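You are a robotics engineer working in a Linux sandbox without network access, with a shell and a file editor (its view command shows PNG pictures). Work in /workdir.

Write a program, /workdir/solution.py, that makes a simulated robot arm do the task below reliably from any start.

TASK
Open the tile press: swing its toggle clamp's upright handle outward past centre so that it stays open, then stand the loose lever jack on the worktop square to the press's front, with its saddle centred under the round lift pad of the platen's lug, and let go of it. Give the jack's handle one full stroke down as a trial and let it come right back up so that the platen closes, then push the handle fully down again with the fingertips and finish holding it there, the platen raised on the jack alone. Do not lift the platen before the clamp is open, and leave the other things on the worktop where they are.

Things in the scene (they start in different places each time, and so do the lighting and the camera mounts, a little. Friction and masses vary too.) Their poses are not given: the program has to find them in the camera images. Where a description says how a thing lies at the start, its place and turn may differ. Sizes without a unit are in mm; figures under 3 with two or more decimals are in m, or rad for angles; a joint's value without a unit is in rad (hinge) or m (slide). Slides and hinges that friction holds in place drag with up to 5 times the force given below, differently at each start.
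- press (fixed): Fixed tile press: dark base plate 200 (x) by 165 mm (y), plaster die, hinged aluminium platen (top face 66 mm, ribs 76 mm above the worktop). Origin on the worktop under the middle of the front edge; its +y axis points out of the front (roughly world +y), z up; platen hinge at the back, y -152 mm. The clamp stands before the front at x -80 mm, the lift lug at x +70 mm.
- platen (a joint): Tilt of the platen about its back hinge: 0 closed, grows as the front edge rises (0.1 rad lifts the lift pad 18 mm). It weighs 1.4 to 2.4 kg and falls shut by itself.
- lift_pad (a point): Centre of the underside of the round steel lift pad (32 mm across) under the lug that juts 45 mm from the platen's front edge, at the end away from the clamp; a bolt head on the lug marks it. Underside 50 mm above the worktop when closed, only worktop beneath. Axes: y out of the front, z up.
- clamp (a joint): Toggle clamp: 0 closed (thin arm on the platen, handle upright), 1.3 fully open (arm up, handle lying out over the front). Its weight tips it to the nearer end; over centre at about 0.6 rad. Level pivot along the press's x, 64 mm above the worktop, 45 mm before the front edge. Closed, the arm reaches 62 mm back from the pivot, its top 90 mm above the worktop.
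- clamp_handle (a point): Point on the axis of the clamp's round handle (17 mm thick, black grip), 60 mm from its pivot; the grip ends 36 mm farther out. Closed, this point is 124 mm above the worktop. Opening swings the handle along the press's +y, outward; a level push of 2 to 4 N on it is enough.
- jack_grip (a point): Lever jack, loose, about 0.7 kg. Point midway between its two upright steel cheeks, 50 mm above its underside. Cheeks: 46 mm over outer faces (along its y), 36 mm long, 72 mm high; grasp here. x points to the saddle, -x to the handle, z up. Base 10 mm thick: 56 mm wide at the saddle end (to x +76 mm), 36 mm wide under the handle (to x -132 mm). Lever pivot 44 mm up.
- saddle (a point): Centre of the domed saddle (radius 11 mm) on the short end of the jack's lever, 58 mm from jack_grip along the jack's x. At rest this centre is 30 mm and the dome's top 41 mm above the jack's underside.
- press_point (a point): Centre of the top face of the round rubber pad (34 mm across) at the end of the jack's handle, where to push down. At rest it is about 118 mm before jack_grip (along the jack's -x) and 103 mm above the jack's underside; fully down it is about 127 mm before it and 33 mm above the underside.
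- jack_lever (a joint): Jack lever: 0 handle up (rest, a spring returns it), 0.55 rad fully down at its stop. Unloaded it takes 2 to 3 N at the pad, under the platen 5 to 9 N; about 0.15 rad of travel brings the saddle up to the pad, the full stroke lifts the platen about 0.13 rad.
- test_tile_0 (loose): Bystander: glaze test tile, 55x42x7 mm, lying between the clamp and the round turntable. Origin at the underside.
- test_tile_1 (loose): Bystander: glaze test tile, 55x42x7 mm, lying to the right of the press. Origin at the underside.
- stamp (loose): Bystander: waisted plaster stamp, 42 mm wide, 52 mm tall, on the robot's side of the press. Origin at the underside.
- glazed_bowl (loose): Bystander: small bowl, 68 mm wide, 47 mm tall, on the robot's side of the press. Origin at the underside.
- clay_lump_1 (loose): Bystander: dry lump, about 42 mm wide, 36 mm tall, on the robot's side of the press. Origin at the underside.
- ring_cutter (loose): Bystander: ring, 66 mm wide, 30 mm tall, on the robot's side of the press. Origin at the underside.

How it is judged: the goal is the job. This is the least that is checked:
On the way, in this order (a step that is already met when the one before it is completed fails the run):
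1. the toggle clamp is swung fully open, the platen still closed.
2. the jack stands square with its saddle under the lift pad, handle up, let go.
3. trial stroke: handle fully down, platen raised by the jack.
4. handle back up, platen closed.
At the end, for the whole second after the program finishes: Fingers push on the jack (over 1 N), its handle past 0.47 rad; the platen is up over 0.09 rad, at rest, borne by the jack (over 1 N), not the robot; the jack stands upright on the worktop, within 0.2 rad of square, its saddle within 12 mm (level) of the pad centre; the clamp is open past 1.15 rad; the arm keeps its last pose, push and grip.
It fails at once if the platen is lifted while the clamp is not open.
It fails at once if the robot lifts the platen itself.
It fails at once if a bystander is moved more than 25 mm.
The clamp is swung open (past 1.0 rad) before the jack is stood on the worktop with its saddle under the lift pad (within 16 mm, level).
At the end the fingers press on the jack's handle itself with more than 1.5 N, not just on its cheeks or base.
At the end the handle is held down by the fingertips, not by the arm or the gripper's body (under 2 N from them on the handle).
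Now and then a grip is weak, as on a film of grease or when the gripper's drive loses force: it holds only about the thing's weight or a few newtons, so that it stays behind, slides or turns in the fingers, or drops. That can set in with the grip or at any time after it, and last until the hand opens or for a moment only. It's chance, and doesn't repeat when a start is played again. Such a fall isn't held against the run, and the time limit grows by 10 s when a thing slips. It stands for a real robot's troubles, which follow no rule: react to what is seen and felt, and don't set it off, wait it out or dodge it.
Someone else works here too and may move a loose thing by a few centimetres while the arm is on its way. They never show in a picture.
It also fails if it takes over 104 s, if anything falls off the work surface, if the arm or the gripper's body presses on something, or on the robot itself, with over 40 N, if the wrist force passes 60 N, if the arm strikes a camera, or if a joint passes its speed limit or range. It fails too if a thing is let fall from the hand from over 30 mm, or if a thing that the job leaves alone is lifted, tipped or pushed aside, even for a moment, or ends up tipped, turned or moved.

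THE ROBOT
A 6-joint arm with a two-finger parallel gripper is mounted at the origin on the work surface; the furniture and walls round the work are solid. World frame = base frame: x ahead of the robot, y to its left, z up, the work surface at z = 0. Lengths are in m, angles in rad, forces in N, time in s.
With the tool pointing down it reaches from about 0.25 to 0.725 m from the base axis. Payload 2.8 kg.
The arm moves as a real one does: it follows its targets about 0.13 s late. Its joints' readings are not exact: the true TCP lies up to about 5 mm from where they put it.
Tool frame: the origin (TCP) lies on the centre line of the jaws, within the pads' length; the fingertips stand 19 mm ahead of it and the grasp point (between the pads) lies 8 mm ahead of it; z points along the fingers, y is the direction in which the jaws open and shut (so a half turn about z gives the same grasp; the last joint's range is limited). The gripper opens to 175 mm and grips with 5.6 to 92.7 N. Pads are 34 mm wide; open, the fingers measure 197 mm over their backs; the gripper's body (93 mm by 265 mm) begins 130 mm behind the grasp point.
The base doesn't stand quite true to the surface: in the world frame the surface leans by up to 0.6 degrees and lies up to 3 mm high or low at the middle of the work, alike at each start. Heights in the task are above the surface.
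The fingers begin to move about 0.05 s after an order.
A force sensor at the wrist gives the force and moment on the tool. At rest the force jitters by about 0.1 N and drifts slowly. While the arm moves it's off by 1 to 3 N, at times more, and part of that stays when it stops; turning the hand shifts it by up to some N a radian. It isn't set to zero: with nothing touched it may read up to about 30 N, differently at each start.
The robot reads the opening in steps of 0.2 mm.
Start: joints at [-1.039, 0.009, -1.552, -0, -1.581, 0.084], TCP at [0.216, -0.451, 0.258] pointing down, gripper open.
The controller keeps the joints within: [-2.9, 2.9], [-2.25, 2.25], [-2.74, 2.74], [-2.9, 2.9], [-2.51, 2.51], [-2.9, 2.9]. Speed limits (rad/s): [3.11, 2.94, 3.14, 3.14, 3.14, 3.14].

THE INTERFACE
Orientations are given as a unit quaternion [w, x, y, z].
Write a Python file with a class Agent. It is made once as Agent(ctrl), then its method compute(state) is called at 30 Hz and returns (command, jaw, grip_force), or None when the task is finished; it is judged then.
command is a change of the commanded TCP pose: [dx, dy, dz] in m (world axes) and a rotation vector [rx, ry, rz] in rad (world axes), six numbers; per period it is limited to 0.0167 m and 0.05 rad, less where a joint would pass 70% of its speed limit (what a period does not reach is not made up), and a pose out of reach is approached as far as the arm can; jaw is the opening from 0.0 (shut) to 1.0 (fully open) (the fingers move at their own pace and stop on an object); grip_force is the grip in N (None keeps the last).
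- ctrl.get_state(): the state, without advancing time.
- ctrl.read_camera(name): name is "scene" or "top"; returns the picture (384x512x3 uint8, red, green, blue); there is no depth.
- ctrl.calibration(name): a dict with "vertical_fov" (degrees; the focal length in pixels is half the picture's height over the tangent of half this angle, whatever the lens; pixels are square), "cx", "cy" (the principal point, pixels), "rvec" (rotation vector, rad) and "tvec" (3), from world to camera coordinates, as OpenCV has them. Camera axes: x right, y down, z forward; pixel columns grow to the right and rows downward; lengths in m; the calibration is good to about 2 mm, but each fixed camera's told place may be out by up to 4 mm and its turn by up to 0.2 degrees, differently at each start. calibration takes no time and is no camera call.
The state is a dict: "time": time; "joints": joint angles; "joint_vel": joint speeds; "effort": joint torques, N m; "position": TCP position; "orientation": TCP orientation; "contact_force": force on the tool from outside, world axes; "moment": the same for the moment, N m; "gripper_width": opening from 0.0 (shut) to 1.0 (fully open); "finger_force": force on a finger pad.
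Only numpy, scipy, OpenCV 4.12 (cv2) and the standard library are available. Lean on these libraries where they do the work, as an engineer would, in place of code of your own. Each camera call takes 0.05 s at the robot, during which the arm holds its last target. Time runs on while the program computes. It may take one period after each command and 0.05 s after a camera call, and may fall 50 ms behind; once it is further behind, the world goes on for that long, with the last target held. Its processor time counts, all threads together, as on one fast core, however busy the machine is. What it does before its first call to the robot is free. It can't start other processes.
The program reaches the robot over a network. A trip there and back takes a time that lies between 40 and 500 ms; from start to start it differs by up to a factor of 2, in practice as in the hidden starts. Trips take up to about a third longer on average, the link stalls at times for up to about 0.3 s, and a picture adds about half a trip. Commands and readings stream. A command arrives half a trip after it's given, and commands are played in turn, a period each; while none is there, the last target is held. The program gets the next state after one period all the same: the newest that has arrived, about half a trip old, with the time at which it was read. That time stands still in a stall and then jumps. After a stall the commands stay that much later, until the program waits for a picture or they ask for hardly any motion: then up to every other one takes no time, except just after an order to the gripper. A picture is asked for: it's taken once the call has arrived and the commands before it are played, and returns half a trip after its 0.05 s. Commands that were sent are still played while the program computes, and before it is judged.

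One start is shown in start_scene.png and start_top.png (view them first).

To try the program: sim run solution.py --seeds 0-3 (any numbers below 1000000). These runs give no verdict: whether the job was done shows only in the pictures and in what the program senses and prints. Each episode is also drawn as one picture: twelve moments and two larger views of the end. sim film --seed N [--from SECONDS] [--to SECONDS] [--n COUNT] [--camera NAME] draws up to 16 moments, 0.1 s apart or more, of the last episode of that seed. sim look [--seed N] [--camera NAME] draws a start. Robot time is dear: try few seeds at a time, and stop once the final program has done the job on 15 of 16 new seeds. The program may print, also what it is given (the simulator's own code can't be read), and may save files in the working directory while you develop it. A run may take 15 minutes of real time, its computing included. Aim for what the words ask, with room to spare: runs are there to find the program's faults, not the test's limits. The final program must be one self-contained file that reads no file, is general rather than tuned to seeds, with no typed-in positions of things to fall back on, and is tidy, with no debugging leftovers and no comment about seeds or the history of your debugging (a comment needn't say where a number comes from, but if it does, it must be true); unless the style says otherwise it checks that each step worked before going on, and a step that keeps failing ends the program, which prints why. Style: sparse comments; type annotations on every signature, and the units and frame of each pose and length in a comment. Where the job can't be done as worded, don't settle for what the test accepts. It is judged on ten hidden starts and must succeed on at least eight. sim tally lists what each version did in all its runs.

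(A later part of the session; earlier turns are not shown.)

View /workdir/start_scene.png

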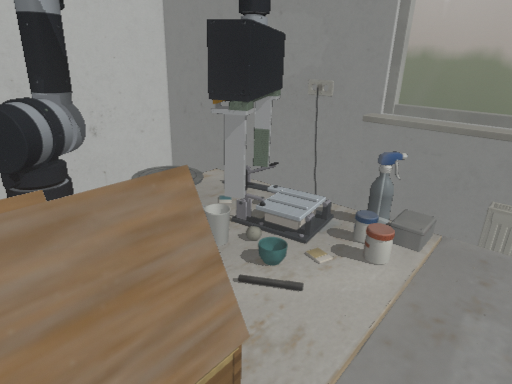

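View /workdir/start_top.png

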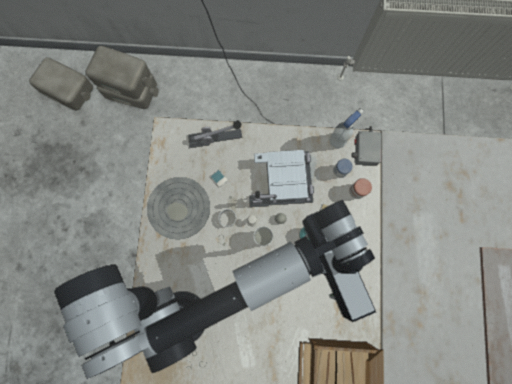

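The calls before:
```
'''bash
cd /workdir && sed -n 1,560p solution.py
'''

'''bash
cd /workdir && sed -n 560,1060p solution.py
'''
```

```text
"""Open the tile press: swing the clamp open, stand the jack under the lift pad, try a stroke, hold it down.

A thing's pose is (x, y in m, yaw in rad) in the world frame, as the top camera sees it.
A hand pose is (x, y, fingertip height in m, yaw of the tool's x in rad) in the world frame, as the joints tell it.
Where nothing else is noted, lengths are in m in the world frame, heights are above the worktop and forces are in N.
A fit's share is the part of the picture's edges that a drawn model explains, from 0 to 1.
"""
from __future__ import annotations

from collections import deque
from typing import Any, Callable, Generator

import cv2
import numpy as np
from scipy.optimize import differential_evolution
from scipy.spatial.transform import Rotation

Array = np.ndarray
Solid = tuple[int, Array]  # material, and the lower and upper face of a prism (2 x N x 3; m, own frame)
Model = list[list[Solid]]  # layers of solids, lowest first
Command = tuple[Array, float, float]
Steps = Generator[Command, None, Any]

MM = 1e-3
PERIOD = 1 / 30  # s
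TIP = 0.019  # m, TCP to fingertips along the tool's z
JAW = 0.175  # m, full opening
CHEEKS, BAR = 0.046, 0.012  # m, across the jack's cheeks and across its handle's bar
GRIP = 60.0  # N
STOP_FORCE = 14.0  # N, more than the jack's handle takes short of its stop
PROBE = 0.0045  # m that commands may lead the readings where contact is likely, which bounds its force
WRIST_RANGE = 2.75  # rad, usable part of the last joint's range
REACH = 0.715  # m, from the base axis
TURN_ARM = 0.22  # m of path that count as 1 rad of turn
TRANSIT, HOVER, GRASP = 0.19, 0.128, 0.036  # m, fingertip heights above the worktop
CARRY, SKIM = 0.016, 0.0035  # m, jack's underside above the worktop
PAD = np.array([0.0695, 0.023])  # m, press frame
SADDLE = np.array([0.058, 0.0])  # m, jack frame
MAX_SKEW, MAX_SHIFT = 0.1, 0.004  # rad, m (level): the most that is given up to keep clear of a bystander
CELL = 0.004  # m
GRID = np.dstack(np.meshgrid(np.arange(0.2, 0.88, CELL), np.arange(-0.5, 0.36, CELL), indexing="ij"))  # m, world
FINE = 4  # samples across a pixel
DARK, BLACK, STEEL, CHEEK, PLATE, PLASTER, BOLT, RIB = range(1, 9)
SHADES = 18  # a top and a side for each material, and the background


class Failure(Exception):
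    """The job cannot go on."""


class Setback(Exception):
    """This try at moving the jack went wrong; another may work."""


# ---------------------------------------------------------------- geometry

def wrap(angle: float) -> float:
    return (angle + np.pi) % (2 * np.pi) - np.pi


def place(pose: Array, points: Any) -> Array:
    """Points (m) from the frame of a thing at pose to the world frame."""
    c, s = np.cos(pose[2]), np.sin(pose[2])
    out = np.array(points, float)
    out[..., :2] = out[..., :2] @ np.array([[c, s], [-s, c]]) + pose[:2]
    return out


def local(pose: Array, points: Array) -> Array:
    """Level points (m) from the world frame to the frame of a thing at pose."""
    return place(np.array([0, 0, -pose[2]]), points - pose[:2])


def shifted(pose: Array, offset: Any) -> Array:
    """The pose moved by a level offset (m, its own frame)."""
    return np.r_[place(pose, offset), pose[2]]


def box(material: int, x: tuple, y: tuple, z: tuple) -> Solid:
    """Extents in mm, own frame."""
    ring = [(x[0], y[0]), (x[1], y[0]), (x[1], y[1]), (x[0], y[1])]
    return material, np.array([[(*p, h) for p in ring] for h in z]) * MM


def disc(material: int, x: float, y: float, radius: float, z: tuple) -> Solid:
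    """Upright cylinder; mm, own frame."""
    ring = [(x + radius * np.cos(a), y + radius * np.sin(a)) for a in np.arange(12) * np.pi / 6]
    return material, np.array([[(*p, h) for p in ring] for h in z]) * MM


def hinged(solids: list[Solid], pivot: tuple, rotvec: tuple) -> list[Solid]:
    """Solids turned by rotvec (rad) about pivot (mm), both in their own frame."""
    matrix, centre = Rotation.from_rotvec(rotvec).as_matrix(), np.array(pivot) * MM
    return [(material, (ends - centre) @ matrix.T + centre) for material, ends in solids]


def jack_model() -> Model:
    """The jack with its handle up, its origin on the worktop under jack_grip."""
    bars = hinged([box(STEEL, (-125, 0), (-5.5, 5.5), (38, 50))], (0, 0, 44), (0, 0.42, 0))
    bars += hinged([box(STEEL, (0, 50), (-5.5, 5.5), (38, 50))], (0, 0, 44), (0, 0.24, 0))
    return [[box(DARK, (-131.5, -4), (-18, 18), (0, 10)), box(DARK, (-4, 76), (-27.5, 27.5), (0, 10))],
            [disc(BOLT, 58, 0, 10, (24, 37))],
            [box(CHEEK, (-16, 16), y, (10, 72)) for y in ((-23, -16.5), (16.5, 23))] + bars,
            hinged([disc(BLACK, -118, 0, 16, (101, 103))], (-118, 0, 103), (0, 0.3, 0))]


def press_model(clamp: float = 0.0) -> Model:
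    """The closed press in its own frame, the clamp at an angle (rad); the last layer is the clamp's grip."""
    swing = (-80, 45, 64), (-clamp, 0, 0)
    return [
        [box(DARK, (-100, 100), (-166, 0), (0, 8)), box(DARK, (-100, -56), (0, 74), (0, 8))],
        [disc(STEEL, -88, y, 5, (8, 12)) for y in (-147, -21)] + [box(PLASTER, (-65, 65), (-130, -15), (8, 50))]
        + [box(DARK, (x - 16, x + 16), (-160, -147), (8, 55)) for x in (-60, 60)],
        [box(PLATE, (-89.5, 89.5), (-138.5, -2), (55, 66)), box(PLATE, (51, 89), (-2, 41), (55, 66))]
        + [box(STEEL, (x - 16, x + 16), (-164.5, -147.5), (55, 66)) for x in (-60, 60)]
        + [box(CHEEK, (x - 3, x + 3), (28, 58), (8, 72)) for x in (-92.5, -67.5)],
        [box(RIB, (x - 4, x + 4), (-135, -16), (66, 76)) for x in (-35, 35)] + [disc(BOLT, *PAD / MM, 7, (66, 71))],
        hinged([disc(BLACK, -80, -18, 7, (66, 76))], *swing),
        hinged([box(STEEL, (-84, -76), (-17, 45), (80, 90)), box(STEEL, (-85, -75), (40, 50), (64, 106))], *swing),
        hinged([disc(BLACK, -80, 45, 8.5, (106, 160))], *swing)]


def gripper_model(height: float) -> Model:
    """The gripper's body in the tool's level frame, the fingertips at a height (m)."""
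    top = height / MM + 263
    return [[box(BLACK, (-31, 31), (-127.5, 127.5), (top - 102, top))],
            [box(PLATE, (-28.5, 28.5), (-122.5, 122.5), (top, top))]]


GLAZE_MODEL = [[box(PLATE, (-18, 18), (-20, 20), (6, 7))]]
STAMP_MODEL = [[disc(PLASTER, 0, 0, 20, (0, 3))], [disc(PLASTER, 0, 0, 15, (3, 48))],
               [disc(PLATE, 0, 0, 17, (50, 52))]]


def hand_pose(state: dict) -> Array:
    """The hand pose (m, rad; world) in a state."""
    tool = Rotation.from_quat(np.roll(state["orientation"], -1)).as_matrix()
    return np.r_[np.asarray(state["position"]) - (0, 0, TIP), np.arctan2(tool[1, 0], tool[0, 0])]


def arm_hulls(state: dict) -> list[Array]:
    """Corner points (m, world) of convex pieces round the two fingers, the gripper's body, the wrist and forearm."""
    hand, joints, half = hand_pose(state), state["joints"], state["gripper_width"] * JAW / MM / 2
    gripper = [box(0, (-17, 17), (s * half, s * (half + 11)), (0, 150)) for s in (-1, 1)]
    gripper += [box(0, (-35, 35), (-126, 126), (140, 262)), disc(0, 0, 0, 36, (262, 385))]
    wrist = hinged([disc(0, 0, 385, 50, (-135, 38))], (0, 0, 0), (np.pi / 2, 0, 0))
    forearm = hinged([disc(0, -385, 42, 46, (-500, -50))], (0, 0, 0), (0, np.pi / 2, 0))
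    forearm = hinged(forearm, (0, 0, 385), (0, joints[1] - joints[2] - np.pi / 2, 0))
    return [place(np.r_[hand[:2], yaw], ends.reshape(-1, 3)) + (0, 0, hand[2])
            for solids, yaw in ((gripper, hand[3]), (wrist + forearm, joints[0])) for _, ends in solids]


# ---------------------------------------------------------------- vision

class View:
    """A calibrated picture, and which of its pixels the arm leaves clear."""

    def __init__(self, picture: Array, calibration: dict, hulls: list[Array]) -> None:
        self.picture = picture.astype(np.float32)
        self.grey = self.picture.mean(2)
        focal = picture.shape[0] / 2 / np.tan(np.radians(calibration["vertical_fov"]) / 2)
        lens = np.array([[focal, 0, calibration["cx"]], [0, focal, calibration["cy"]], [0, 0, 1]])
        turn = Rotation.from_rotvec(np.array(calibration["rvec"], float)).as_matrix()
        self.matrix = lens @ np.c_[turn, calibration["tvec"]]
        self.eye = -turn.T @ calibration["tvec"]  # m, world
        self.hide(hulls)

    def hide(self, hulls: list[Array]) -> None:
        """Leave out the pixels behind these convex pieces (corner points; m, world), and no others."""
        clear = np.ones(self.grey.shape, np.uint8)
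        for hull in hulls:
            cv2.fillConvexPoly(clear, cv2.convexHull(self.project(hull).round().astype(np.int32)), 0)
        self.clear = cv2.erode(clear, np.ones((5, 5)))

    def project(self, points: Array) -> Array:
        """Points (m, world) to pixels."""
        rays = points @ self.matrix[:, :3].T + self.matrix[:, 3]
        return rays[..., :2] / rays[..., 2:]

    def ground(self, pixels: Array, height: float) -> Array:
        """Level points (m, world) where the rays of pixels reach a height (m)."""
        rays = np.c_[pixels, np.ones(len(pixels))] @ np.linalg.inv(self.matrix[:, :3]).T
        return (self.eye + rays * (height - self.eye[2]) / rays[:, 2:])[:, :2]

    def sample(self, image: Array, points: Array) -> Array:
        """Values of an image at an A x B array of points (m, world)."""
        return cv2.remap(image, self.project(points).astype(np.float32), None, cv2.INTER_LINEAR,
                         borderMode=cv2.BORDER_REPLICATE)

    def plan(self, image: Array, height: float) -> Array:
        """An image resampled on GRID at a height (m)."""
        return self.sample(image, np.dstack([GRID, np.full(GRID.shape[:2], height)]))


def draw(view: View, model: Model, pose: Array, corner: Array, size: Array) -> Array:
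    """Shade numbers of a model at pose, in a window of the picture (pixels)."""
    labels = np.zeros(size[::-1] * FINE, np.uint8)
    for layer in model:
        solids = [(material, place(pose, ends)) for material, ends in layer]
        for material, ends in sorted(solids, key=lambda s: -np.linalg.norm(s[1].mean((0, 1)) - view.eye)):
            pixels = (((view.project(ends) - corner + 0.5) * FINE - 0.5) * 16).astype(np.int32)
            cv2.fillConvexPoly(labels, cv2.convexHull(pixels.reshape(-1, 2)), 2 * material + 1, shift=4)
            cv2.fillConvexPoly(labels, pixels[1], 2 * material, shift=4)
    return labels


def edges(image: Array, blur: float) -> Array:
    """Band-pass that drops slow changes of light; blur (pixels) is added first."""
    return cv2.GaussianBlur(image, (0, 0), np.hypot(0.5, blur)) - cv2.GaussianBlur(image, (0, 0), np.hypot(2, blur))


def fit(view: View, model: Model, start: Array, rounds: int = 6, free: int = 3) -> tuple[Array, float]:
    """Refine the first `free` numbers of a pose by drawing the model with fitted colours; returns pose and share."""
    pose = np.array(start, float)
    pixels = view.project(place(pose, np.vstack([ends.reshape(-1, 3) for layer in model for _, ends in layer])))
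    corner = np.maximum(pixels.min(0).astype(int) - 8, 0)
    size = np.minimum(pixels.max(0).astype(int) + 9, view.grey.shape[::-1]) - corner
    if size.min() < 8:
        return pose, 0.0
    window = np.s_[corner[1]:corner[1] + size[1], corner[0]:corner[0] + size[0]]
    seen = edges(view.picture[window], 0)
    cells = (np.arange(size[1] * FINE)[:, None] // FINE * size[0] + np.arange(size[0] * FINE) // FINE) * SHADES
    steps = np.diag([0.0012, 0.0012, 0.012])[:free]  # m, m, rad

    def painted(at: Array) -> Array:
        table = np.zeros((256, 1, 3), np.float32)
        table[1:SHADES, 0] = colours
        fine = cv2.LUT(cv2.merge([draw(view, model, at, corner, size)] * 3), table)
        return edges(cv2.resize(fine, tuple(size), interpolation=cv2.INTER_AREA), 0.7)[used]

    for left in range(rounds, -1, -1):
        counts = np.bincount((cells + draw(view, model, pose, corner, size)).ravel(), minlength=size.prod() * SHADES)
        shares = counts.reshape(size[1], size[0], SHADES).astype(np.float32) / FINE ** 2
        used = (cv2.dilate((shares[..., 0] < 0.7).astype(np.uint8), np.ones((3, 3))) & view.clear[window]) > 0
        if used.sum() < 90:
            return pose, 0.0
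        basis, target = edges(shares, 0.7)[used][:, 1:], seen[used]
        weight = np.ones((len(target), 1), np.float32)
        for _ in range(3):
            normal = basis.T @ (basis * weight) + 0.01 * np.eye(SHADES - 1)
            colours = np.linalg.solve(normal, basis.T @ (target * weight))
            error = target - basis @ colours
            weight = 1 / (1 + (error ** 2).mean(1, keepdims=True) / (0.4 * target.var() + 1e-6))
        if left:
            root = np.sqrt(weight)
            slopes = np.stack([((painted(pose + d) - painted(pose - d)) * root).ravel() / 2 for d in steps], 1)
            pose += np.clip(1.3 * np.linalg.lstsq(slopes, (error * root).ravel(), rcond=None)[0], -4, 4) @ steps
    return pose, float(1 - (error ** 2).sum() / ((target ** 2).sum() + 1e-6))


def marks(shade: float, x: tuple, y: tuple, z: float, step: float = 9.0) -> Array:
    """Rows of (x, y, z in m, own frame; expected brightness) that fill extents given in mm."""
    return np.array([(a * MM, b * MM, z * MM, shade)
                     for a in np.arange(x[0], x[1] + 1, step) for b in np.arange(y[0], y[1] + 1, step)])


JACK_MARKS = np.vstack([
    marks(0.35, (-122, -20), (-10, 10), 10, 10), *[marks(0.35, (-10, 70), (y, y), 10) for y in (-20, 20)],
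    marks(0.3, (68, 68), (-18, 18), 10), marks(0, (-125, -111), (-7, 7), 103, 7), marks(1, (86, 86), (-27, 27), 0),
    *[marks(1, (-130, -30), (y, y), 0) for y in (-29, 29)], *[marks(1, (20, 80), (y, y), 0) for y in (-38, 38)]])
PRESS_MARKS = np.vstack([
    marks(0.3, (-93, -93), (-155, 60), 12), marks(0.3, (-90, -68), (62, 62), 12, 7),
    marks(0.3, (-30, 30), (-155, -155), 12), marks(0, (-80, -80), (45, 45), 130), marks(0.3, (69, 71), (22, 24), 70, 2),
    marks(1, (-75, 75), (-130, -10), 66, 30), marks(1, (-110, -110), (-160, 60), 0, 18),
    marks(1, (-100, -60), (82, 82), 0), marks(1, (-60, 60), (-176, -176), 0, 18)])


def locate(view: View, model: Model, pattern: Array, spots: Array, anchor: Array, yaws: Array) -> tuple[Array, float]:
    """Best pose and share of a thing with its anchor (m, own frame) on one of spots (m, world) at one of yaws."""
    if not len(spots):
        return np.zeros(3), 0.0
    smooth, clear = cv2.GaussianBlur(view.grey, (0, 0), 1.0), view.clear.astype(np.float32)
    ranked = []
    for yaw in yaws:
        turned = np.array([0, 0, yaw])
        origins = spots - place(turned, anchor)
        points = place(turned, pattern[:, :3]) + np.pad(origins, ((0, 0), (0, 1)))[:, None]
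        weight = view.sample(clear, points)
        values, expected = (weight * (v - (weight * v).sum(1, keepdims=True) / (weight.sum(1, keepdims=True) + 1e-6))
                            for v in (view.sample(smooth, points), pattern[:, 3]))
        scores = (values * expected).sum(1) / (np.linalg.norm(values, axis=1) + 50)
< truncated lines 282-310 >
...             np.arange(-np.pi, np.pi, 0.07))


def track_jack(view: View, near: Array, span: float, turn: float) -> tuple[Array, float]:
    """Pose and share of a partly hidden jack within span (m) and turn (rad) of the pose near."""
    steps = np.arange(-span, span + 1e-6, 0.005)
    spots = near[:2] + np.dstack(np.meshgrid(steps, steps)).reshape(-1, 2)
    return locate(view, jack_model(), JACK_MARKS, spots, np.zeros(2), near[2] + np.arange(-turn, turn + 1e-6, 0.06))


def roundness(view: View, image: Array, radius: float, height: float, faint: float) -> Array:
    """On GRID: how fully a circle of a radius (m) at a height (m) is brighter (+1) or darker (-1) inside."""
    gx, gy = np.gradient(cv2.GaussianBlur(view.plan(image, height), (0, 0), 0.7))
    norm = np.hypot(gx, gy) + faint
    reach = int(radius / CELL) + 3
    x, y = np.mgrid[-reach:reach + 1, -reach:reach + 1]
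    r = np.hypot(x, y) + 1e-6
    ring = np.exp(-0.5 * ((r - radius / CELL) / 0.6) ** 2)
    ring /= -ring.sum() * r
    return cv2.filter2D(gx / norm, -1, ring * x) + cv2.filter2D(gy / norm, -1, ring * y)


def find_turntable(view: View, press: Array) -> Array:
    """Pose of the turntable: a disc that is darker and bluer than the worktop."""
    light = np.log(view.picture + 10)
    score = roundness(view, light[..., 2] - light[..., 0], 0.11, 0.089, 0.01)
    score -= roundness(view, light.mean(2), 0.11, 0.089, 0.02)
    score[local(press, GRID)[..., 1] < 0.1] = 0
    return np.r_[GRID.reshape(-1, 2)[score.argmax()], 0]


def find_tiles(view: View, press: Array) -> list[Array]:
    """Poses of the teal test tiles before the press; x points to a tile's bare end."""
    red, green, blue = cv2.split(cv2.GaussianBlur(view.picture, (0, 0), 0.8))
    teal = view.plan(np.log((green + blue + 20) / (2 * red + 20)), 0.007)
    glazed = (teal > np.median(teal) + 0.2) & (view.plan(view.clear, 0.007) > 0) & (local(press, GRID)[..., 1] > 0)
    _, labels, stats, _ = cv2.connectedComponentsWithStats(glazed.astype(np.uint8))
    strips = np.array([[(x, y, 7) for y in range(-15, 16, 3)] for x in (29, 38, 46)]) * MM  # m, glaze frame
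    tiles = []
    for i in np.flatnonzero((stats[:, cv2.CC_STAT_AREA] > 25) & (stats[:, cv2.CC_STAT_AREA] < 130)):
        centre, _, angle = cv2.minAreaRect(GRID[labels == i].astype(np.float32))
        glaze, _ = fit(view, GLAZE_MODEL, np.r_[centre, np.radians(angle)], 4)
        sides = [glaze + (0, 0, k * np.pi / 2) for k in range(4)]
        ends = [np.log(view.sample(view.grey, place(side, strips)) + 5) for side in sides]
        rims = [np.percentile(np.minimum(bare - rim, 0.08) + np.minimum(past - rim, 0.04), 30)
                for bare, rim, past in ends]
        tiles.append(shifted(sides[int(np.argmax(rims))], (0.0095, 0)))
    return tiles


def find_stamp(view: View, free: Array) -> list[Array]:
    """Pose of the stamp, if it stands on the free cells of GRID."""
    score = roundness(view, np.log(view.grey + 10), 0.017, 0.052, 0.012)
    peaks = (score == cv2.dilate(score, np.ones((5, 5)))) & (score > 0.25) & free
    fits = [fit(view, STAMP_MODEL, np.r_[p, 0], 3, 2) for p in GRID[peaks][np.argsort(-score[peaks])[:12]]]
    return [pose for pose, share in sorted(fits, key=lambda f: -f[1])[:1] if share > 0.57]


def platen_tilt(closed: View, now: View, press: Array) -> float:
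    """The tilt (rad) that best carries the platen's look in a view of it closed into its look now."""
    x, y = np.meshgrid(np.arange(-85, 86, 3), np.arange(-120, 36, 3))
    top = [(0, np.dstack([x, y, np.full(x.shape, 68)]) * MM)]  # m, press frame
    on_platen = (y < -4) | (x > 54)
    before = closed.sample(edges(closed.grey, 0), place(press, top[0][1]))
    on_platen &= closed.sample(closed.clear, place(press, top[0][1])) > 0
    detail, tilts, likeness = edges(now.grey, 0), np.arange(0, 0.17, 0.01), []
    for tilt in tilts:
        points = place(press, hinged(top, (0, -152, 60), (tilt, 0, 0))[0][1])
        used = on_platen & (now.sample(now.clear, points) > 0)
        likeness.append(np.corrcoef(before[used], now.sample(detail, points)[used])[0, 1])
    return float(tilts[np.argmax(likeness)])


# ---------------------------------------------------------------- planning

def outline(x: tuple, y: tuple, step: float) -> Array:
    """Points (m) round a rectangle whose extents and spacing are given in mm."""
    xs, ys = (np.linspace(a, b, int(np.ceil(abs(b - a) / step)) + 1) for a, b in (x, y))
    return np.array([(a, b) for a in xs for b in y] + [(a, b) for a in x for b in ys[1:-1]]) * MM


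def fingers(opening: float) -> Array:
    """Outline (m, jack frame) of the two fingers at an opening (m)."""
    return np.vstack([outline((-17, 17), (s * opening / MM / 2, s * (opening / MM / 2 + 11)), 12) for s in (-1, 1)])


# Outlines (m, jack frame) of the jack's base, and of the whole jack with the fingers on it.
BASE = np.vstack([outline((-132, -4), (-18, 18), 4), outline((-4, 76), (-28, 28), 4)])
HELD = np.vstack([outline((-136, -20), (-18, 18), 20), outline((0, 76), (-28, 28), 20), fingers(CHEEKS)[::2]])


def block(pose: Array, x: tuple, y: tuple, radius: float = 0.0) -> Array:
    """On GRID: signed distance (m) to a rectangle grown by radius (mm, frame of pose)."""
    extents = np.array([x, y]) * MM
    beyond = np.abs(local(pose, GRID) - extents.mean(1)) - np.ptp(extents, axis=1) / 2
    distance = np.linalg.norm(np.maximum(beyond, 0), axis=2) + np.minimum(beyond.max(2), 0) - radius * MM
    return distance.astype(np.float32)


def nearest(fields: list[Array]) -> Array:
    return np.min([np.ones(GRID.shape[:2], np.float32), *fields], axis=0)


def clearance(field: Array, poses: Array, points: Array) -> Array:
    """Least distance (m) in a field of an outline (m, own frame), for each of poses."""
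    x, y, yaw = poses.reshape(-1, 3).T[..., None].astype(np.float32)
    u, v = (points.T / CELL).astype(np.float32)
    rows = (x - np.float32(GRID[0, 0, 0])) / CELL + np.cos(yaw) * u - np.sin(yaw) * v
    columns = (y - np.float32(GRID[0, 0, 1])) / CELL + np.sin(yaw) * u + np.cos(yaw) * v
    distances = cv2.remap(field, columns, rows, cv2.INTER_LINEAR, borderMode=cv2.BORDER_REPLICATE)
    return distances.min(1).reshape(poses.shape[:-1])


def hand_yaws(poses: Array) -> list[float]:
    """The yaws (rad) in line with the first of poses from which the last joint can follow them all."""
    base = np.arctan2(poses[:, 1], poses[:, 0]) + 0.042 / np.hypot(poses[:, 0], poses[:, 1])  # rad, first joint
    return [yaw for yaw in wrap(poses[0, 2]) + np.arange(-2, 3) * np.pi
            if np.abs(base - yaw - (poses[:, 2] - poses[0, 2])).max() < WRIST_RANGE]


class Layout:
    """What stands on the worktop, as poses and as distance fields (m) on GRID."""

    def __init__(self, view: View) -> None:
        self.press, press_share = find_press(view)
        self.jack, jack_share = find_jack(view)
        if min(press_share, jack_share) < 0.45:
            raise Failure(f"the {'press' if press_share < jack_share else 'jack'} is not to be seen")
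        turntable = find_turntable(view, self.press)
        self.screens = [place(pose, solid[1].reshape(-1, 3)) for pose, solid in (  # m, world: what may hide the jack
            (self.press, box(0, (52, 88), (-10, 40), (55, 66))), (turntable, disc(0, 0, 0, 110, (80, 89))))]
        self.clamp_open = False
        # Extents in mm, each in its thing's frame.
        self.turntable = block(turntable, (0, 0), (0, 0), 111)
        self.body = nearest([block(self.press, (-100, 100), (-166, 0)), block(self.press, (-100, -56), (0, 74))])
        self.lug = block(self.press, (50, 90), (0, 43))
        self.swing = block(self.press, (-92, -68), (0, 142))
        self.clutter = block(self.press, (-500, -115), (-500, 500))  # the robot's side, where most bystanders stand
        self.tiles = find_tiles(view, self.press)
        self.jack_share = jack_share
        taken = nearest([self.body, self.lug, self.turntable, block(self.jack, (-132, 76), (-20, 20)), self.flat()])
        front = block(self.press, (-150, 170), (25, 260)) < 0
        stamps = find_stamp(view, front & (taken > 0.02))
        self.stamp = nearest([block(pose, (0, 0), (0, 0), 21) for pose in stamps])

    def flat(self) -> Array:
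        """Distance (m) to what the carried jack passes over."""
        return nearest([block(pose, (-27.5, 27.5), (-21, 21)) for pose in self.tiles])

    def tall(self) -> Array:
        """Distance (m) to what the carried jack has to go round."""
        return nearest([self.body, self.lug, self.turntable, self.stamp] + [self.swing] * self.clamp_open)

    def update_tiles(self, view: View) -> None:
        """Take a tile's new pose if it is in plain view and has been moved."""
        seen = find_tiles(view, self.press)
        around = outline((-35, 35), (-28, 28), 10)
        if len(seen) == 1 and view.sample(view.clear, np.pad(place(seen[0], around), ((0, 0), (0, 1)))[None]).all():
            if not any(np.hypot(*(place(old, (-0.0095, 0)) - place(seen[0], (-0.0095, 0)))) < 0.01
                       for old in self.tiles):
                self.tiles = seen

    def jack_in_swing(self) -> bool:
        return bool(clearance(self.swing, self.jack, BASE) < 0.014)

    def square(self) -> Array:
        """The jack's pose square to the press with its saddle under the pad."""
        return shifted(np.r_[place(self.press, PAD), self.press[2] - np.pi / 2], -SADDLE)

    def goal(self) -> Array:
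        """The pose nearest to square that keeps the jack and the fingers off the bystanders."""
        square, low = self.square(), nearest([self.flat(), self.stamp, self.turntable])
        shifts = np.linspace(-MAX_SHIFT, MAX_SHIFT, 5)
        options = np.array([(x, y, skew) for x in shifts[:4] for y in shifts if np.hypot(x, y) <= MAX_SHIFT + 1e-6
                            for skew in np.linspace(-MAX_SKEW, MAX_SKEW, 21)])
        poses = np.array([shifted(np.r_[place(square, SADDLE + (x, y)), square[2] + skew], -SADDLE)
                          for x, y, skew in options])
        room = np.minimum(clearance(low, poses, BASE), clearance(self.stamp, poses, fingers(CHEEKS + 0.01)))
        if room.max() < 0.002:
            raise Failure("a bystander lies where the jack has to stand; it may not be moved, nor the jack set on it")
        given_up = np.hypot(options[:, 0], options[:, 1]) / MAX_SHIFT + np.abs(options[:, 2]) / MAX_SKEW
        return poses[np.argmin(given_up + np.maximum(0.006 - room, 0) / MM)]

    def entry(self, goal: Array) -> Array:
        """The pose clear of the lug from which the jack is best slid to the goal."""
        offsets = np.array([(-55, 0), (-52, 30), (-52, -30), (-20, 60), (-20, -60)]) * MM  # m, jack frame
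        poses = np.array([shifted(goal, offset) for offset in offsets])
        slides = np.linspace(poses, goal, 12)[:-2]
        room = np.minimum(clearance(self.flat(), slides, BASE),
                          clearance(nearest([self.stamp, self.turntable]), slides, HELD))
        merit = np.minimum(room, 0.015).mean(0) + np.minimum(room.min(0), 0.01) - 0.01 * np.abs(offsets[:, 1])
        return poses[np.argmax(merit - (np.hypot(*poses[:, :2].T) > REACH))]

    def parking(self) -> Array:
        """A free pose for the jack, facing the press and out of the clamp's swing."""
        square = self.square()
        poses = np.array([shifted(square, (x, y)) for x in np.arange(-0.07, -0.17, -0.02)
                          for y in (0, 0.025, -0.025, 0.05, 0.075, 0.1)])
        room = np.minimum(clearance(nearest([self.flat(), self.tall(), self.swing]), poses, BASE), 0.025)
        return poses[np.argmax(room - (np.hypot(*poses[:, :2].T) > REACH - 0.01))]

    def opening(self, pose: Array, widest: float) -> float:
        """Widest opening (m) at which the fingers have room beside the jack at pose."""
        tall, openings = self.tall(), np.arange(widest, CHEEKS + 0.007, -0.002)
        room = [min(clearance(tall, pose, fingers(opening)), (opening - CHEEKS) / 2, 0.014) for opening in openings]
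        return float(openings[np.argmax(room)])

    def tucked_in(self) -> bool:
        """Whether the jack stands too near something for a finger to come down beside its cheeks."""
        return bool(clearance(self.tall(), self.jack, fingers(CHEEKS)) < 0.014)

    def way_out(self) -> Array:
        """The level shift (m, world) of the jack that gives the fingers most room and sweeps nothing."""
        angles = np.arange(16) * np.pi / 8
        shifts = np.vstack([length * np.c_[np.cos(angles), np.sin(angles), 0 * angles] for length in (0.025, 0.05)])
        drags = np.linspace(self.jack + 0 * shifts, self.jack + shifts, 6)
        room = np.minimum(clearance(self.tall(), drags[-1], fingers(CHEEKS)), 0.03)
        for field in (self.flat(), self.tall()):
            passing = clearance(field, drags, BASE)
            room -= passing.min(0) < np.minimum(passing[0], 0.008) - 0.001
        return shifts[np.argmax(room - 0.2 * np.maximum(shifts[:, 1], 0) - 0.05 * np.hypot(*shifts[:, :2].T)), :2]

    def route(self, start: Array, end: Array) -> Array:
        """Poses of a low carry from pose start to pose end, clear of tall things and if possible of the tile."""
        tall, soft = self.tall(), nearest([self.flat(), self.clutter])

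        def curves(bends: Array, count: int) -> Array:
            """Cubic curves of poses, one for each column of two bends (m, m, rad; world)."""
            t = np.linspace(0, 1, count)[:, None]
            first, second = bends.T.reshape(-1, 2, 1, 3).transpose(1, 0, 2, 3)
            return start + t * (end - start) + 3 * t * (1 - t) * ((1 - t) * first + t * second)

        def cost(bends: Array) -> Array:
            poses = curves(bends, 36)
            lengths = np.linalg.norm(np.diff(poses, axis=1) * (1, 1, TURN_ARM), axis=2)
            radius = np.hypot(poses[..., 0], poses[..., 1])
            outside = np.maximum(radius - REACH, 0) + 0.03 * np.maximum(radius - REACH + 0.04, 0)
            outside += np.maximum(poses[..., 1] - max(start[1], end[1] + 0.25), 0)
            toll = 1 + outside / MM + (np.maximum(0.03 - clearance(tall, poses, HELD), 0) / 0.01) ** 3
            toll += np.clip((0.015 - clearance(soft, poses, HELD)) / 0.008, 0, 3)
            return (lengths * (toll[:, 1:] + toll[:, :-1]) / 2).sum(1)

        bend = max(abs(end[2] - start[2]) / 3, 0.3)
        bounds = [(-0.22, 0.22), (-0.25, 0.3), (-bend, bend)] * 2
        best = differential_evolution(cost, bounds, x0=np.zeros(6), maxiter=35, popsize=12, polish=False, seed=0,
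                                      vectorized=True, updating="deferred")
        return curves(best.x, 80)[0]

    def carry(self, start: Array, end: Array, yaw: float) -> tuple[Array, float]:
        """The jack's route from start to end, and the hand's yaw (rad) to grasp with, near its present yaw."""
        short, tall = wrap(end[2] - start[2]), self.tall()
```

```text
        short, tall = wrap(end[2] - start[2]), self.tall()
        needed = min(clearance(tall, start, HELD), clearance(tall, end, HELD), 0.01) - 0.003
        for turn in (short, short - np.copysign(2 * np.pi, short)):
            poses = self.route(start, np.r_[end[:2], start[2] + turn])
            grasps = hand_yaws(poses)
            if grasps and clearance(tall, poses, HELD).min() > needed:
                return poses, min(grasps, key=lambda g: abs(g - yaw))
        raise Failure("there is no clear way to carry the jack")


# ---------------------------------------------------------------- motion

class Arm:
    """Streams the hand along paths; each move is a generator of commands."""

    def __init__(self, ctrl: Any) -> None:
        self.ctrl = ctrl
        self.state: dict = {}
        self.forces: deque[Array] = deque(maxlen=16)
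        self.zero = np.zeros(3)  # N, world
        self.target = np.zeros(4)  # hand pose
        self.opening = JAW  # m
        self.grip = GRIP

    def sense(self, state: dict) -> None:
        if not self.state:
            self.target = hand_pose(state)
        self.state = state
        self.forces.append(np.array(state["contact_force"]))

    def pose(self) -> Array:
        """The measured hand pose, its yaw unwrapped like the target's."""
        pose = hand_pose(self.state)
        pose[3] = self.target[3] + wrap(pose[3] - self.target[3])
        return pose

    def width(self) -> float:
        """The jaws' opening (m)."""
        return self.state["gripper_width"] * JAW

    def force(self, samples: int = 2) -> Array:
        """Force on the hand (N, world) since the last tare."""
        return np.mean(list(self.forces)[-samples:], axis=0) - self.zero

    def unloading(self) -> float:
        """How much (N) the upward force on the hand has grown in the last half second."""
        lifts = [force[2] for force in self.forces]
        return float(np.mean(lifts[-4:]) - np.mean(lifts[:6]))

    def tare(self) -> None:
        self.zero = self.zero + self.force(4)

    def look(self, camera: str, screens: list[Array]) -> View:
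        """A picture without the parts behind the arm or the screens (corner points; m, world)."""
        return View(self.ctrl.read_camera(camera), self.ctrl.calibration(camera), arm_hulls(self.state) + screens)

    def step(self, to: Array) -> Command:
        """The command that takes the target to a hand pose."""
        change, self.target = to - self.target, np.array(to)
        return np.r_[change[:3], 0, 0, change[3]], self.opening / JAW, self.grip

    def hold(self, seconds: float, until: Callable[[], bool] = lambda: False) -> Steps:
        """Keep still for so long by the robot's clock; returns whether `until` came true first."""
        end = self.state["time"] + seconds
        while self.state["time"] < end:
            yield self.step(self.target)
            if until():
                return True
        return False

    def settle(self) -> Steps:
        """Wait for the hand to arrive; if it cannot, go on from where it is."""
        def arrived() -> bool:
            error = np.linalg.norm((self.pose() - self.target) * (1, 1, 1, TURN_ARM))
            return bool(error < 0.0008 or error < 0.0025 and np.abs(self.state["joint_vel"]).max() < 0.004)

        if not (yield from self.hold(2.0, arrived)):
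            self.target = self.pose()
        yield from self.hold(0.15)

    def move(self, path: Any, speed: float = 0.3, stop: Callable[[], bool] = lambda: False,
             lead: float = np.inf) -> Steps:
        """Follow hand poses at speed (m/s), never more than lead (m) ahead of the readings.

        Returns whether `stop` or a jam cut the move short.
        """
        path = np.vstack([self.target, path])
        legs = np.diff(path, axis=0) * (1, 1, 1, TURN_ARM)
        lengths = np.linalg.norm(legs, axis=1) + 1e-9
        along = np.r_[0, np.cumsum(lengths)]
        bends = np.linalg.norm(np.diff(legs / lengths[:, None], axis=0), axis=1) + 1e-9
        limits = np.r_[speed ** 2, 0.8 * np.minimum(lengths[1:], 0.005) / bends, 0]  # squared speeds at the corners
        done, pace, rate, moved_at = 0.0, 0.0, max(2.5 * speed, 0.25), self.state["time"]
        while done < along[-1] - 1e-6:
            if stop() or self.state["time"] > moved_at + 1.2:
                return True
            pace = min(speed, pace + rate * PERIOD, np.sqrt((limits + 2 * rate * (along - done))[along > done].min()))
            wanted = min(pace * PERIOD, along[-1] - done)
            stride = min(wanted, max(lead - np.linalg.norm((self.target - self.pose())[:3]), 0) / 2)
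            if stride > wanted / 5:
                moved_at = self.state["time"]
            done += stride
            yield self.step(np.array([np.interp(done, along, column) for column in path.T]))
        return False

    def at_height(self, height: float) -> Array:
        """The target hand pose with the fingertips at another height (m)."""
        return np.r_[self.target[:2], height, self.target[3]]

    def travel(self, to: Array, height: float = TRANSIT) -> Steps:
        """Go to a hand pose by way of a safe fingertip height (m)."""
        height = max(height, self.target[2], to[2])
        yield from self.move([self.at_height(height), np.r_[to[:2], height, to[3]], to])

    def feel(self, path: Any, speed: float, limit: float, lead: float) -> Steps:
        """Like move, but backs off to where the force passed limit (N); returns whether it did."""
        def touching() -> bool:
            return bool(np.linalg.norm(self.force()) > limit)

        touched = yield from self.move(path, speed, touching, lead)
        if touched:
            yield from self.move(self.pose(), 0.1)
        return touched

    def jaws(self, opening: float) -> Steps:
        """Open to a width (m) and wait for it."""
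        self.opening = opening
        yield from self.hold(2.5, lambda: abs(self.width() - opening) < 0.003)


# ---------------------------------------------------------------- the job

class Agent:
    def __init__(self, ctrl: Any) -> None:
        self.arm = Arm(ctrl)
        self.layout: Layout
        self.closed: View  # the scene camera's view of the closed platen
        self.home = np.zeros(4)  # hand pose from which the top camera sees all the work
        self.bias = np.zeros(2)  # m, world: the joints' idea of a place less the camera's
        self.bias_felt = False  # whether the bias has been measured on the jack in the hand
        self.steps = self.job()

    def compute(self, state: dict) -> Command | None:
        self.arm.sense(state)
        try:
            return next(self.steps, None)
        except Failure as reason:
            print(f"Stopped: {reason}.")
            return None

    def job(self) -> Steps:
        self.home = self.arm.target.copy()
        self.layout = layout = Layout(self.arm.look("top", []))
        yield from self.open_clamp()
        for _ in range(3):
            yield from self.stand_jack()
            depth = yield from self.stroke(None)
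            yield from self.let_up()
            if depth is not None and self.jack_placed(layout.goal(), 0.007):
                if (yield from self.stroke(depth)) is not None:
                    self.report()
                    return
                yield from self.let_up()
        raise Failure("the jack's strokes keep failing to raise the platen")

    def report(self) -> None:
        layout = self.layout
        square = layout.square()
        offset = np.hypot(*(place(layout.jack, SADDLE) - place(square, SADDLE)))
        print(f"Done: the platen is held up on the jack, which is seen {abs(wrap(layout.jack[2] - square[2])):.2f} rad "
              f"off square with its saddle {offset / MM:.1f} mm off centre.")
        if not np.allclose(layout.goal(), square):
            print("It was stood a little off on purpose, to keep clear of a bystander.")

    def hand_over(self, pose: Array, height: float, yaw: float | None = None) -> Array:
        """The hand pose over a thing's pose, fingertips at a height (m); yaw (rad) is by default the nearest."""
        if yaw is None:
            yaw = min(hand_yaws(pose[None]), key=lambda y: abs(y - self.arm.target[3]))
        return np.r_[pose[:2] + self.bias, height, yaw]

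    def jack_placed(self, goal: Array, slack: float) -> bool:
        """Whether the saddle is within slack (m) of where the pose goal has it, at about the goal's yaw."""
        jack = self.layout.jack
        return bool(np.hypot(*(place(jack, SADDLE) - place(goal, SADDLE))) < slack
                    and abs(wrap(jack[2] - goal[2])) < 10 * slack)

    # ---- looking

    def see_jack(self) -> Steps:
        """Stand aside and find the jack, from the home pose if need be; returns the view."""
        arm, layout = self.arm, self.layout
        in_place = self.jack_placed(layout.square(), 0.02)
        if in_place:
            yield from arm.travel(self.hand_over(shifted(layout.jack, (-0.17, 0)), HOVER), HOVER)
        else:
            aside = layout.jack + (0, 0.14, 0)
            aside[:2] *= min(1, (REACH - 0.02) / np.hypot(*aside[:2]))
            yield from arm.travel(self.hand_over(aside, TRANSIT))
        yield from arm.settle()
        view = arm.look("top", layout.screens)
        pose, share = track_jack(view, layout.jack, 0.055, 0.42)
        if share < 0.65 * layout.jack_share:
            pose, share = find_jack(view)
        if share < 0.65 * layout.jack_share:
            yield from arm.travel(self.home)
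            yield from arm.settle()
            view = arm.look("top", layout.screens)
            pose, share = find_jack(view)
            if share < 0.45:
                raise Failure("the jack is not to be seen standing on the worktop")
        layout.jack = pose
        if not in_place:
            layout.update_tiles(view)
        return view

    def hover(self, pose: Array, yaw: float | None = None) -> Steps:
        """Bring the hand over a pose on the jack and look again; returns whether the jack is still there."""
        arm, layout = self.arm, self.layout
        yield from arm.travel(self.hand_over(pose, HOVER, yaw))
        yield from arm.settle()
        view = arm.look("top", layout.screens)
        seen, share = track_jack(view, layout.jack, 0.055, 0.42)
        shift = np.r_[seen[:2] - layout.jack[:2], 0.1 * wrap(seen[2] - layout.jack[2])]
        moved = np.linalg.norm(shift) > 0.008 and share > fit(view, jack_model(), layout.jack, 1)[1] + 0.1
        if not self.bias_felt:
            hand = arm.pose()
            view.hide(arm_hulls(arm.state)[3:])
            body, share = fit(view, gripper_model(hand[2]), hand[[0, 1, 3]], 8, 2)
            if share > 0.45:
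                self.learn(hand[:2] - body[:2] - self.bias)
                yield from arm.move(self.hand_over(pose, HOVER, arm.target[3]), 0.1)
        return not moved

    def tilt(self) -> float:
        """The platen's tilt (rad) as the scene camera sees it."""
        return platen_tilt(self.closed, self.arm.look("scene", []), self.layout.press)

    # ---- the clamp

    def open_clamp(self) -> Steps:
        arm, layout = self.arm, self.layout
        # The fingertips' leading edge follows the handle's back 80 mm from the pivot: y, z in m, press frame.
        angles = np.linspace(0, 1.15, 24)
        edge = np.c_[0.045 + 0.08 * np.sin(angles) - 0.0085 * np.cos(angles),
                     0.064 + 0.08 * np.cos(angles) + 0.0085 * np.sin(angles)]
        edge = np.vstack([edge[0] - (0.022, 0), edge])
        for _ in range(3):
            yield from self.clear_swing()
            path = [self.hand_over(shifted(layout.press, (-0.08, y - 0.011)), z, layout.press[2]) for y, z in edge]
            arm.opening = 0.0
            yield from arm.travel(np.r_[path[0][:2], TRANSIT, path[0][3]])
            yield from arm.jaws(0.0)
            yield from arm.settle()
            arm.tare()
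            if not (yield from arm.feel(path[0], 0.08, 12, 0.03)):
                yield from arm.feel(path[1:], 0.06, 12, 0.02)
            yield from arm.hold(0.2)
            view = yield from self.see_jack()
            if fit(view, press_model(1.2)[-1:], layout.press, 0)[1] > 0.38:
                layout.clamp_open = True
                self.closed = arm.look("scene", [])
                return
        raise Failure("the clamp does not stay open")

    def clear_swing(self) -> Steps:
        """Take the jack aside if the clamp's handle would hit it."""
        for _ in range(3):
            if not self.layout.jack_in_swing():
                return
            try:
                yield from self.fetch(self.layout.parking)
            except Setback as reason:
                print(f"Trying again: {reason}.")
            yield from self.let_go()
            yield from self.see_jack()
        if self.layout.jack_in_swing():
            raise Failure("the jack cannot be taken out of the clamp's way")

    # ---- moving the jack

    def reach_down(self, height: float) -> Steps:
        """Lower the open fingers to a fingertip height (m), stepping sideways if one lands on something."""
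        arm, layout = self.arm, self.layout
        yield from arm.jaws(arm.opening)
        arm.tare()
        by_turntable = clearance(layout.turntable, arm.target[[0, 1, 3]], fingers(arm.opening)) < 0.025
        yield from arm.move(arm.at_height(0.1 if by_turntable or height > GRASP else 0.084), 0.1)
        above = arm.target[[0, 1, 3]]
        for side in (0.004, -0.004, 0.008, -0.008, 0.0):
            if not (yield from arm.feel(arm.at_height(max(height, 0.058)), 0.02, 7, PROBE)):
                yield from arm.move(arm.at_height(height), 0.06)
                yield from arm.settle()
                return
            yield from arm.move(arm.at_height(arm.target[2] + 0.005), 0.05)
            yield from arm.move(np.r_[place(above, (0, side)), arm.target[2:]], 0.05)
            yield from arm.settle()
        raise Setback("the fingers find no way down beside the jack")

    def pinch(self, width: float) -> Steps:
        """Close gently on something of a width (m)."""
        arm = self.arm
        while arm.opening > width - 0.006:
            arm.opening -= 0.008 if arm.opening > width + 0.03 else 0.003
            yield arm.step(arm.target)
        arm.opening = 0.0
        yield from arm.hold(1.2, lambda: arm.state["finger_force"] > 0.8 * GRIP)
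        if abs(arm.width() - width) > 0.004:
            raise Setback("the jaws did not close on the jack as expected")

    def grasp(self, height: float) -> Steps:
        """From above the jack, grip its cheeks and lift it by height (m)."""
        arm = self.arm
        yield from self.reach_down(GRASP)
        arm.tare()
        yield from self.pinch(CHEEKS)
        yield from arm.move(arm.at_height(GRASP + height), 0.05)
        yield from arm.settle()
        if arm.force(4)[2] > -3.5 or self.lost_grip():
            raise Setback("the jack did not come up")
        arm.tare()

    def drag_out(self) -> Steps:
        """Take the jack by its handle's bar and draw it over the worktop to where its cheeks can be grasped."""
        arm, layout = self.arm, self.layout
        arm.opening = BAR + 0.026
        if (yield from self.hover(shifted(layout.jack, (-0.075, 0)))):
            yield from self.reach_down(0.062)
            yield from self.pinch(BAR)
            arm.tare()
            start = arm.target[:2]
            yield from arm.feel(arm.target + np.r_[layout.way_out(), 0, 0], 0.035, 16, 0.012)
            layout.jack = layout.jack + np.r_[arm.target[:2] - start, 0]
            yield from arm.settle()
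            yield from self.let_go(BAR + 0.026)
        yield from self.see_jack()

    def lost_grip(self) -> bool:
        arm = self.arm
        return bool(abs(arm.width() - CHEEKS) > 0.004 or arm.state["finger_force"] < 0.3 * GRIP)

    def fetch(self, end: Callable[[], Array]) -> Steps:
        """Grasp the jack, carry it low to the pose end() and lower it onto the worktop, still held.

        Returns the pose at which it was grasped.
        """
        arm, layout = self.arm, self.layout
        for last in (False, True):
            if layout.tucked_in():
                yield from self.drag_out()
            poses, yaw = layout.carry(layout.jack, end(), arm.target[3])
            arm.opening = layout.opening(layout.jack, 0.12)
            if (yield from self.hover(layout.jack, yaw)) or last:
                break
            yield from self.see_jack()
        # The jack only skims the worktop until its saddle is out from under the lug.
        gaps = np.maximum.accumulate(clearance(layout.lug, poses, SADDLE[None]))
        lifts = np.interp(gaps, (0.016, 0.028), (SKIM, CARRY))
        yield from self.grasp(lifts[0])
        path = np.insert(poses - poses[0], 2, lifts - lifts[0], axis=1) + arm.target
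        yield from arm.hold(0.3)
        stopped = yield from arm.move(path, 0.16, lambda: self.lost_grip() or arm.unloading() > 4.5
                                      or np.linalg.norm(arm.force()) > 22)
        layout.jack = poses[np.argmin(np.linalg.norm(path - arm.target, axis=1))]
        yield from arm.settle()
        arm.tare()
        touched = ((yield from arm.feel(arm.at_height(GRASP + 0.003), 0.02, 4, PROBE))
                   or (yield from arm.feel(arm.at_height(GRASP - 0.008), 0.007, 4, PROBE)))
        if stopped or not touched or arm.target[2] > GRASP + 0.003:
            # In a light grip a jack that hangs askew rights itself on the worktop instead of dropping.
            arm.grip = 8.0
            yield from arm.feel(arm.at_height(GRASP + 0.001), 0.02, 20, 0.008)
            raise Setback("the jack slipped in the fingers or met something")
        return poses[0]

    def slide_in(self, route: list[Array], floor: float) -> Steps:
        """Skim the held jack through the poses of route and lower it to the fingertip height floor (m)."""
        arm, layout = self.arm, self.layout
        start, hand = layout.jack, arm.target.copy()
        *vias, end = [hand + np.r_[pose[:2] - start[:2], 0, wrap(pose[2] - start[2])] for pose in route]
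        stopped = False
        if vias:
            short = end + (vias[-1] - end) * 0.2
            stopped = yield from arm.feel(vias + [short], 0.04, 7, 0.012)
        stopped = stopped or (yield from arm.feel(end, 0.02, 7, PROBE))
        yield from arm.hold(0.2)
        layout.jack = start + np.delete(arm.target - hand, 2)
        yield from arm.move(arm.at_height(floor), 0.02)
        yield from arm.settle()
        if stopped:
            raise Setback("the jack met something or slipped on its way under the pad")

    def bring_in(self) -> Steps:
        """Carry the jack before the lug, see how it sits in the hand and slide it under the pad."""
        arm, layout = self.arm, self.layout
        grasped = yield from self.fetch(lambda: layout.entry(layout.goal()))
        entry, floor = layout.jack, arm.target[2]
        view = arm.look("top", layout.screens)
        pose, share = track_jack(view, entry, 0.015, 0.0)
        if share < 0.75 * layout.jack_share:
            pose, share = track_jack(view, entry, 0.04, 0.0)
        if share > 0.6 * layout.jack_share:
            layout.jack = pose
            # Across the jack the jaws have centred it; along it the hand is off by the bias at the grasp.
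            then, now = (np.array([np.cos(p[2]), np.sin(p[2])]) for p in (grasped, entry))
            surprise = arm.target[:2] - pose[:2] - self.bias
            if np.hypot(*surprise) < 0.014:
                self.learn(np.linalg.lstsq(np.eye(2) - np.outer(now, then), surprise, rcond=0.4)[0])
            self.bias_felt = True
        yield from arm.move(arm.at_height(floor + SKIM), 0.03)
        yield from arm.settle()
        arm.tare()
        yield from self.slide_in([entry, layout.goal()], floor)

    def learn(self, change: Array) -> None:
        """Add a change (m, world) to the bias, unless the sum is more than calibration errors can make."""
        if np.hypot(*(self.bias + change)) < 0.018:
            self.bias = self.bias + change

    def nudge(self, goal: Array) -> Steps:
        """Regrasp the jack where it stands under the lug and shift it to the pose goal."""
        arm, layout = self.arm, self.layout
        arm.opening = layout.opening(layout.jack, CHEEKS + 0.04)
        yield from arm.travel(self.hand_over(layout.jack, HOVER), HOVER)
        yield from arm.settle()
        yield from self.grasp(SKIM)
        yield from self.slide_in([goal], GRASP)

    def let_go(self, widest: float = CHEEKS + 0.022) -> Steps:
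        """Open to at most widest (m), rise clear of the jack and shut the fingers."""
        arm = self.arm
        if arm.target[2] < HOVER:
            if arm.opening == 0:
                yield from arm.jaws(min(widest, self.layout.opening(self.layout.jack, CHEEKS + 0.022)))
            yield from arm.move(arm.at_height(HOVER), 0.2)
        arm.opening, arm.grip = 0.0, GRIP

    def stand_jack(self) -> Steps:
        """Ends with the jack let go and seen at its goal."""
        arm, layout = self.arm, self.layout
        for attempt in range(6):
            goal = layout.goal()
            if self.jack_placed(goal, 0.004 if attempt < 2 else 0.006):
                return
            try:
                yield from (self.nudge(goal) if self.jack_placed(goal, 0.015) else self.bring_in())
                released = arm.target[:2]
            except Setback as reason:
                print(f"Trying again: {reason}.")
                released = None
            yield from self.let_go()
            yield from self.see_jack()
            if released is not None:
                across = np.array([-np.sin(layout.jack[2]), np.cos(layout.jack[2])])
                self.learn(across * (across @ (released - layout.jack[:2] - self.bias)))
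        raise Failure("the jack cannot be stood under the lift pad")

    # ---- working the jack

    def arc(self, first: float, last: float) -> list[Array]:
        """Hand poses between two fingertip heights (m) that go with the rubber pad's rim, 148 mm from the pivot."""
        heights = np.linspace(first, last, 15)
        reaches = 0.018 - np.sqrt(0.148 ** 2 - (np.minimum(heights, 0.108) - 0.044) ** 2)  # m, jack frame
        return [self.hand_over(shifted(self.layout.jack, (x, 0)), z) for x, z in zip(reaches, heights)]

    def stroke(self, depth: float | None) -> Steps:
        """Push the handle to its stop, which is at the fingertip height depth (m) if that is known.

        Returns that height, or None if the stop was not felt or the platen did not rise.
        """
        arm = self.arm
        slow = 0.047 if depth is None else depth + 0.002
        yield from arm.travel(self.arc(HOVER, HOVER)[0], HOVER)
        yield from arm.jaws(0.0)
        yield from arm.settle()
        arm.tare()
        if (yield from arm.feel(self.arc(HOVER, slow), 0.05, 20, 0.016)):
            return None
        yield from arm.move(self.arc(slow, 0.02), 0.007, lambda: arm.force()[2] > STOP_FORCE, PROBE)
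        yield from arm.hold(0.5)
        return float(arm.pose()[2]) if arm.force(4)[2] > STOP_FORCE - 2 and self.tilt() > 0.095 else None

    def let_up(self) -> Steps:
        yield from self.arm.move(self.arc(self.arm.target[2], HOVER), 0.08)
        yield from self.see_jack()
        if self.tilt() > 0.025:
            raise Failure("the platen does not close when the handle is let up")
```

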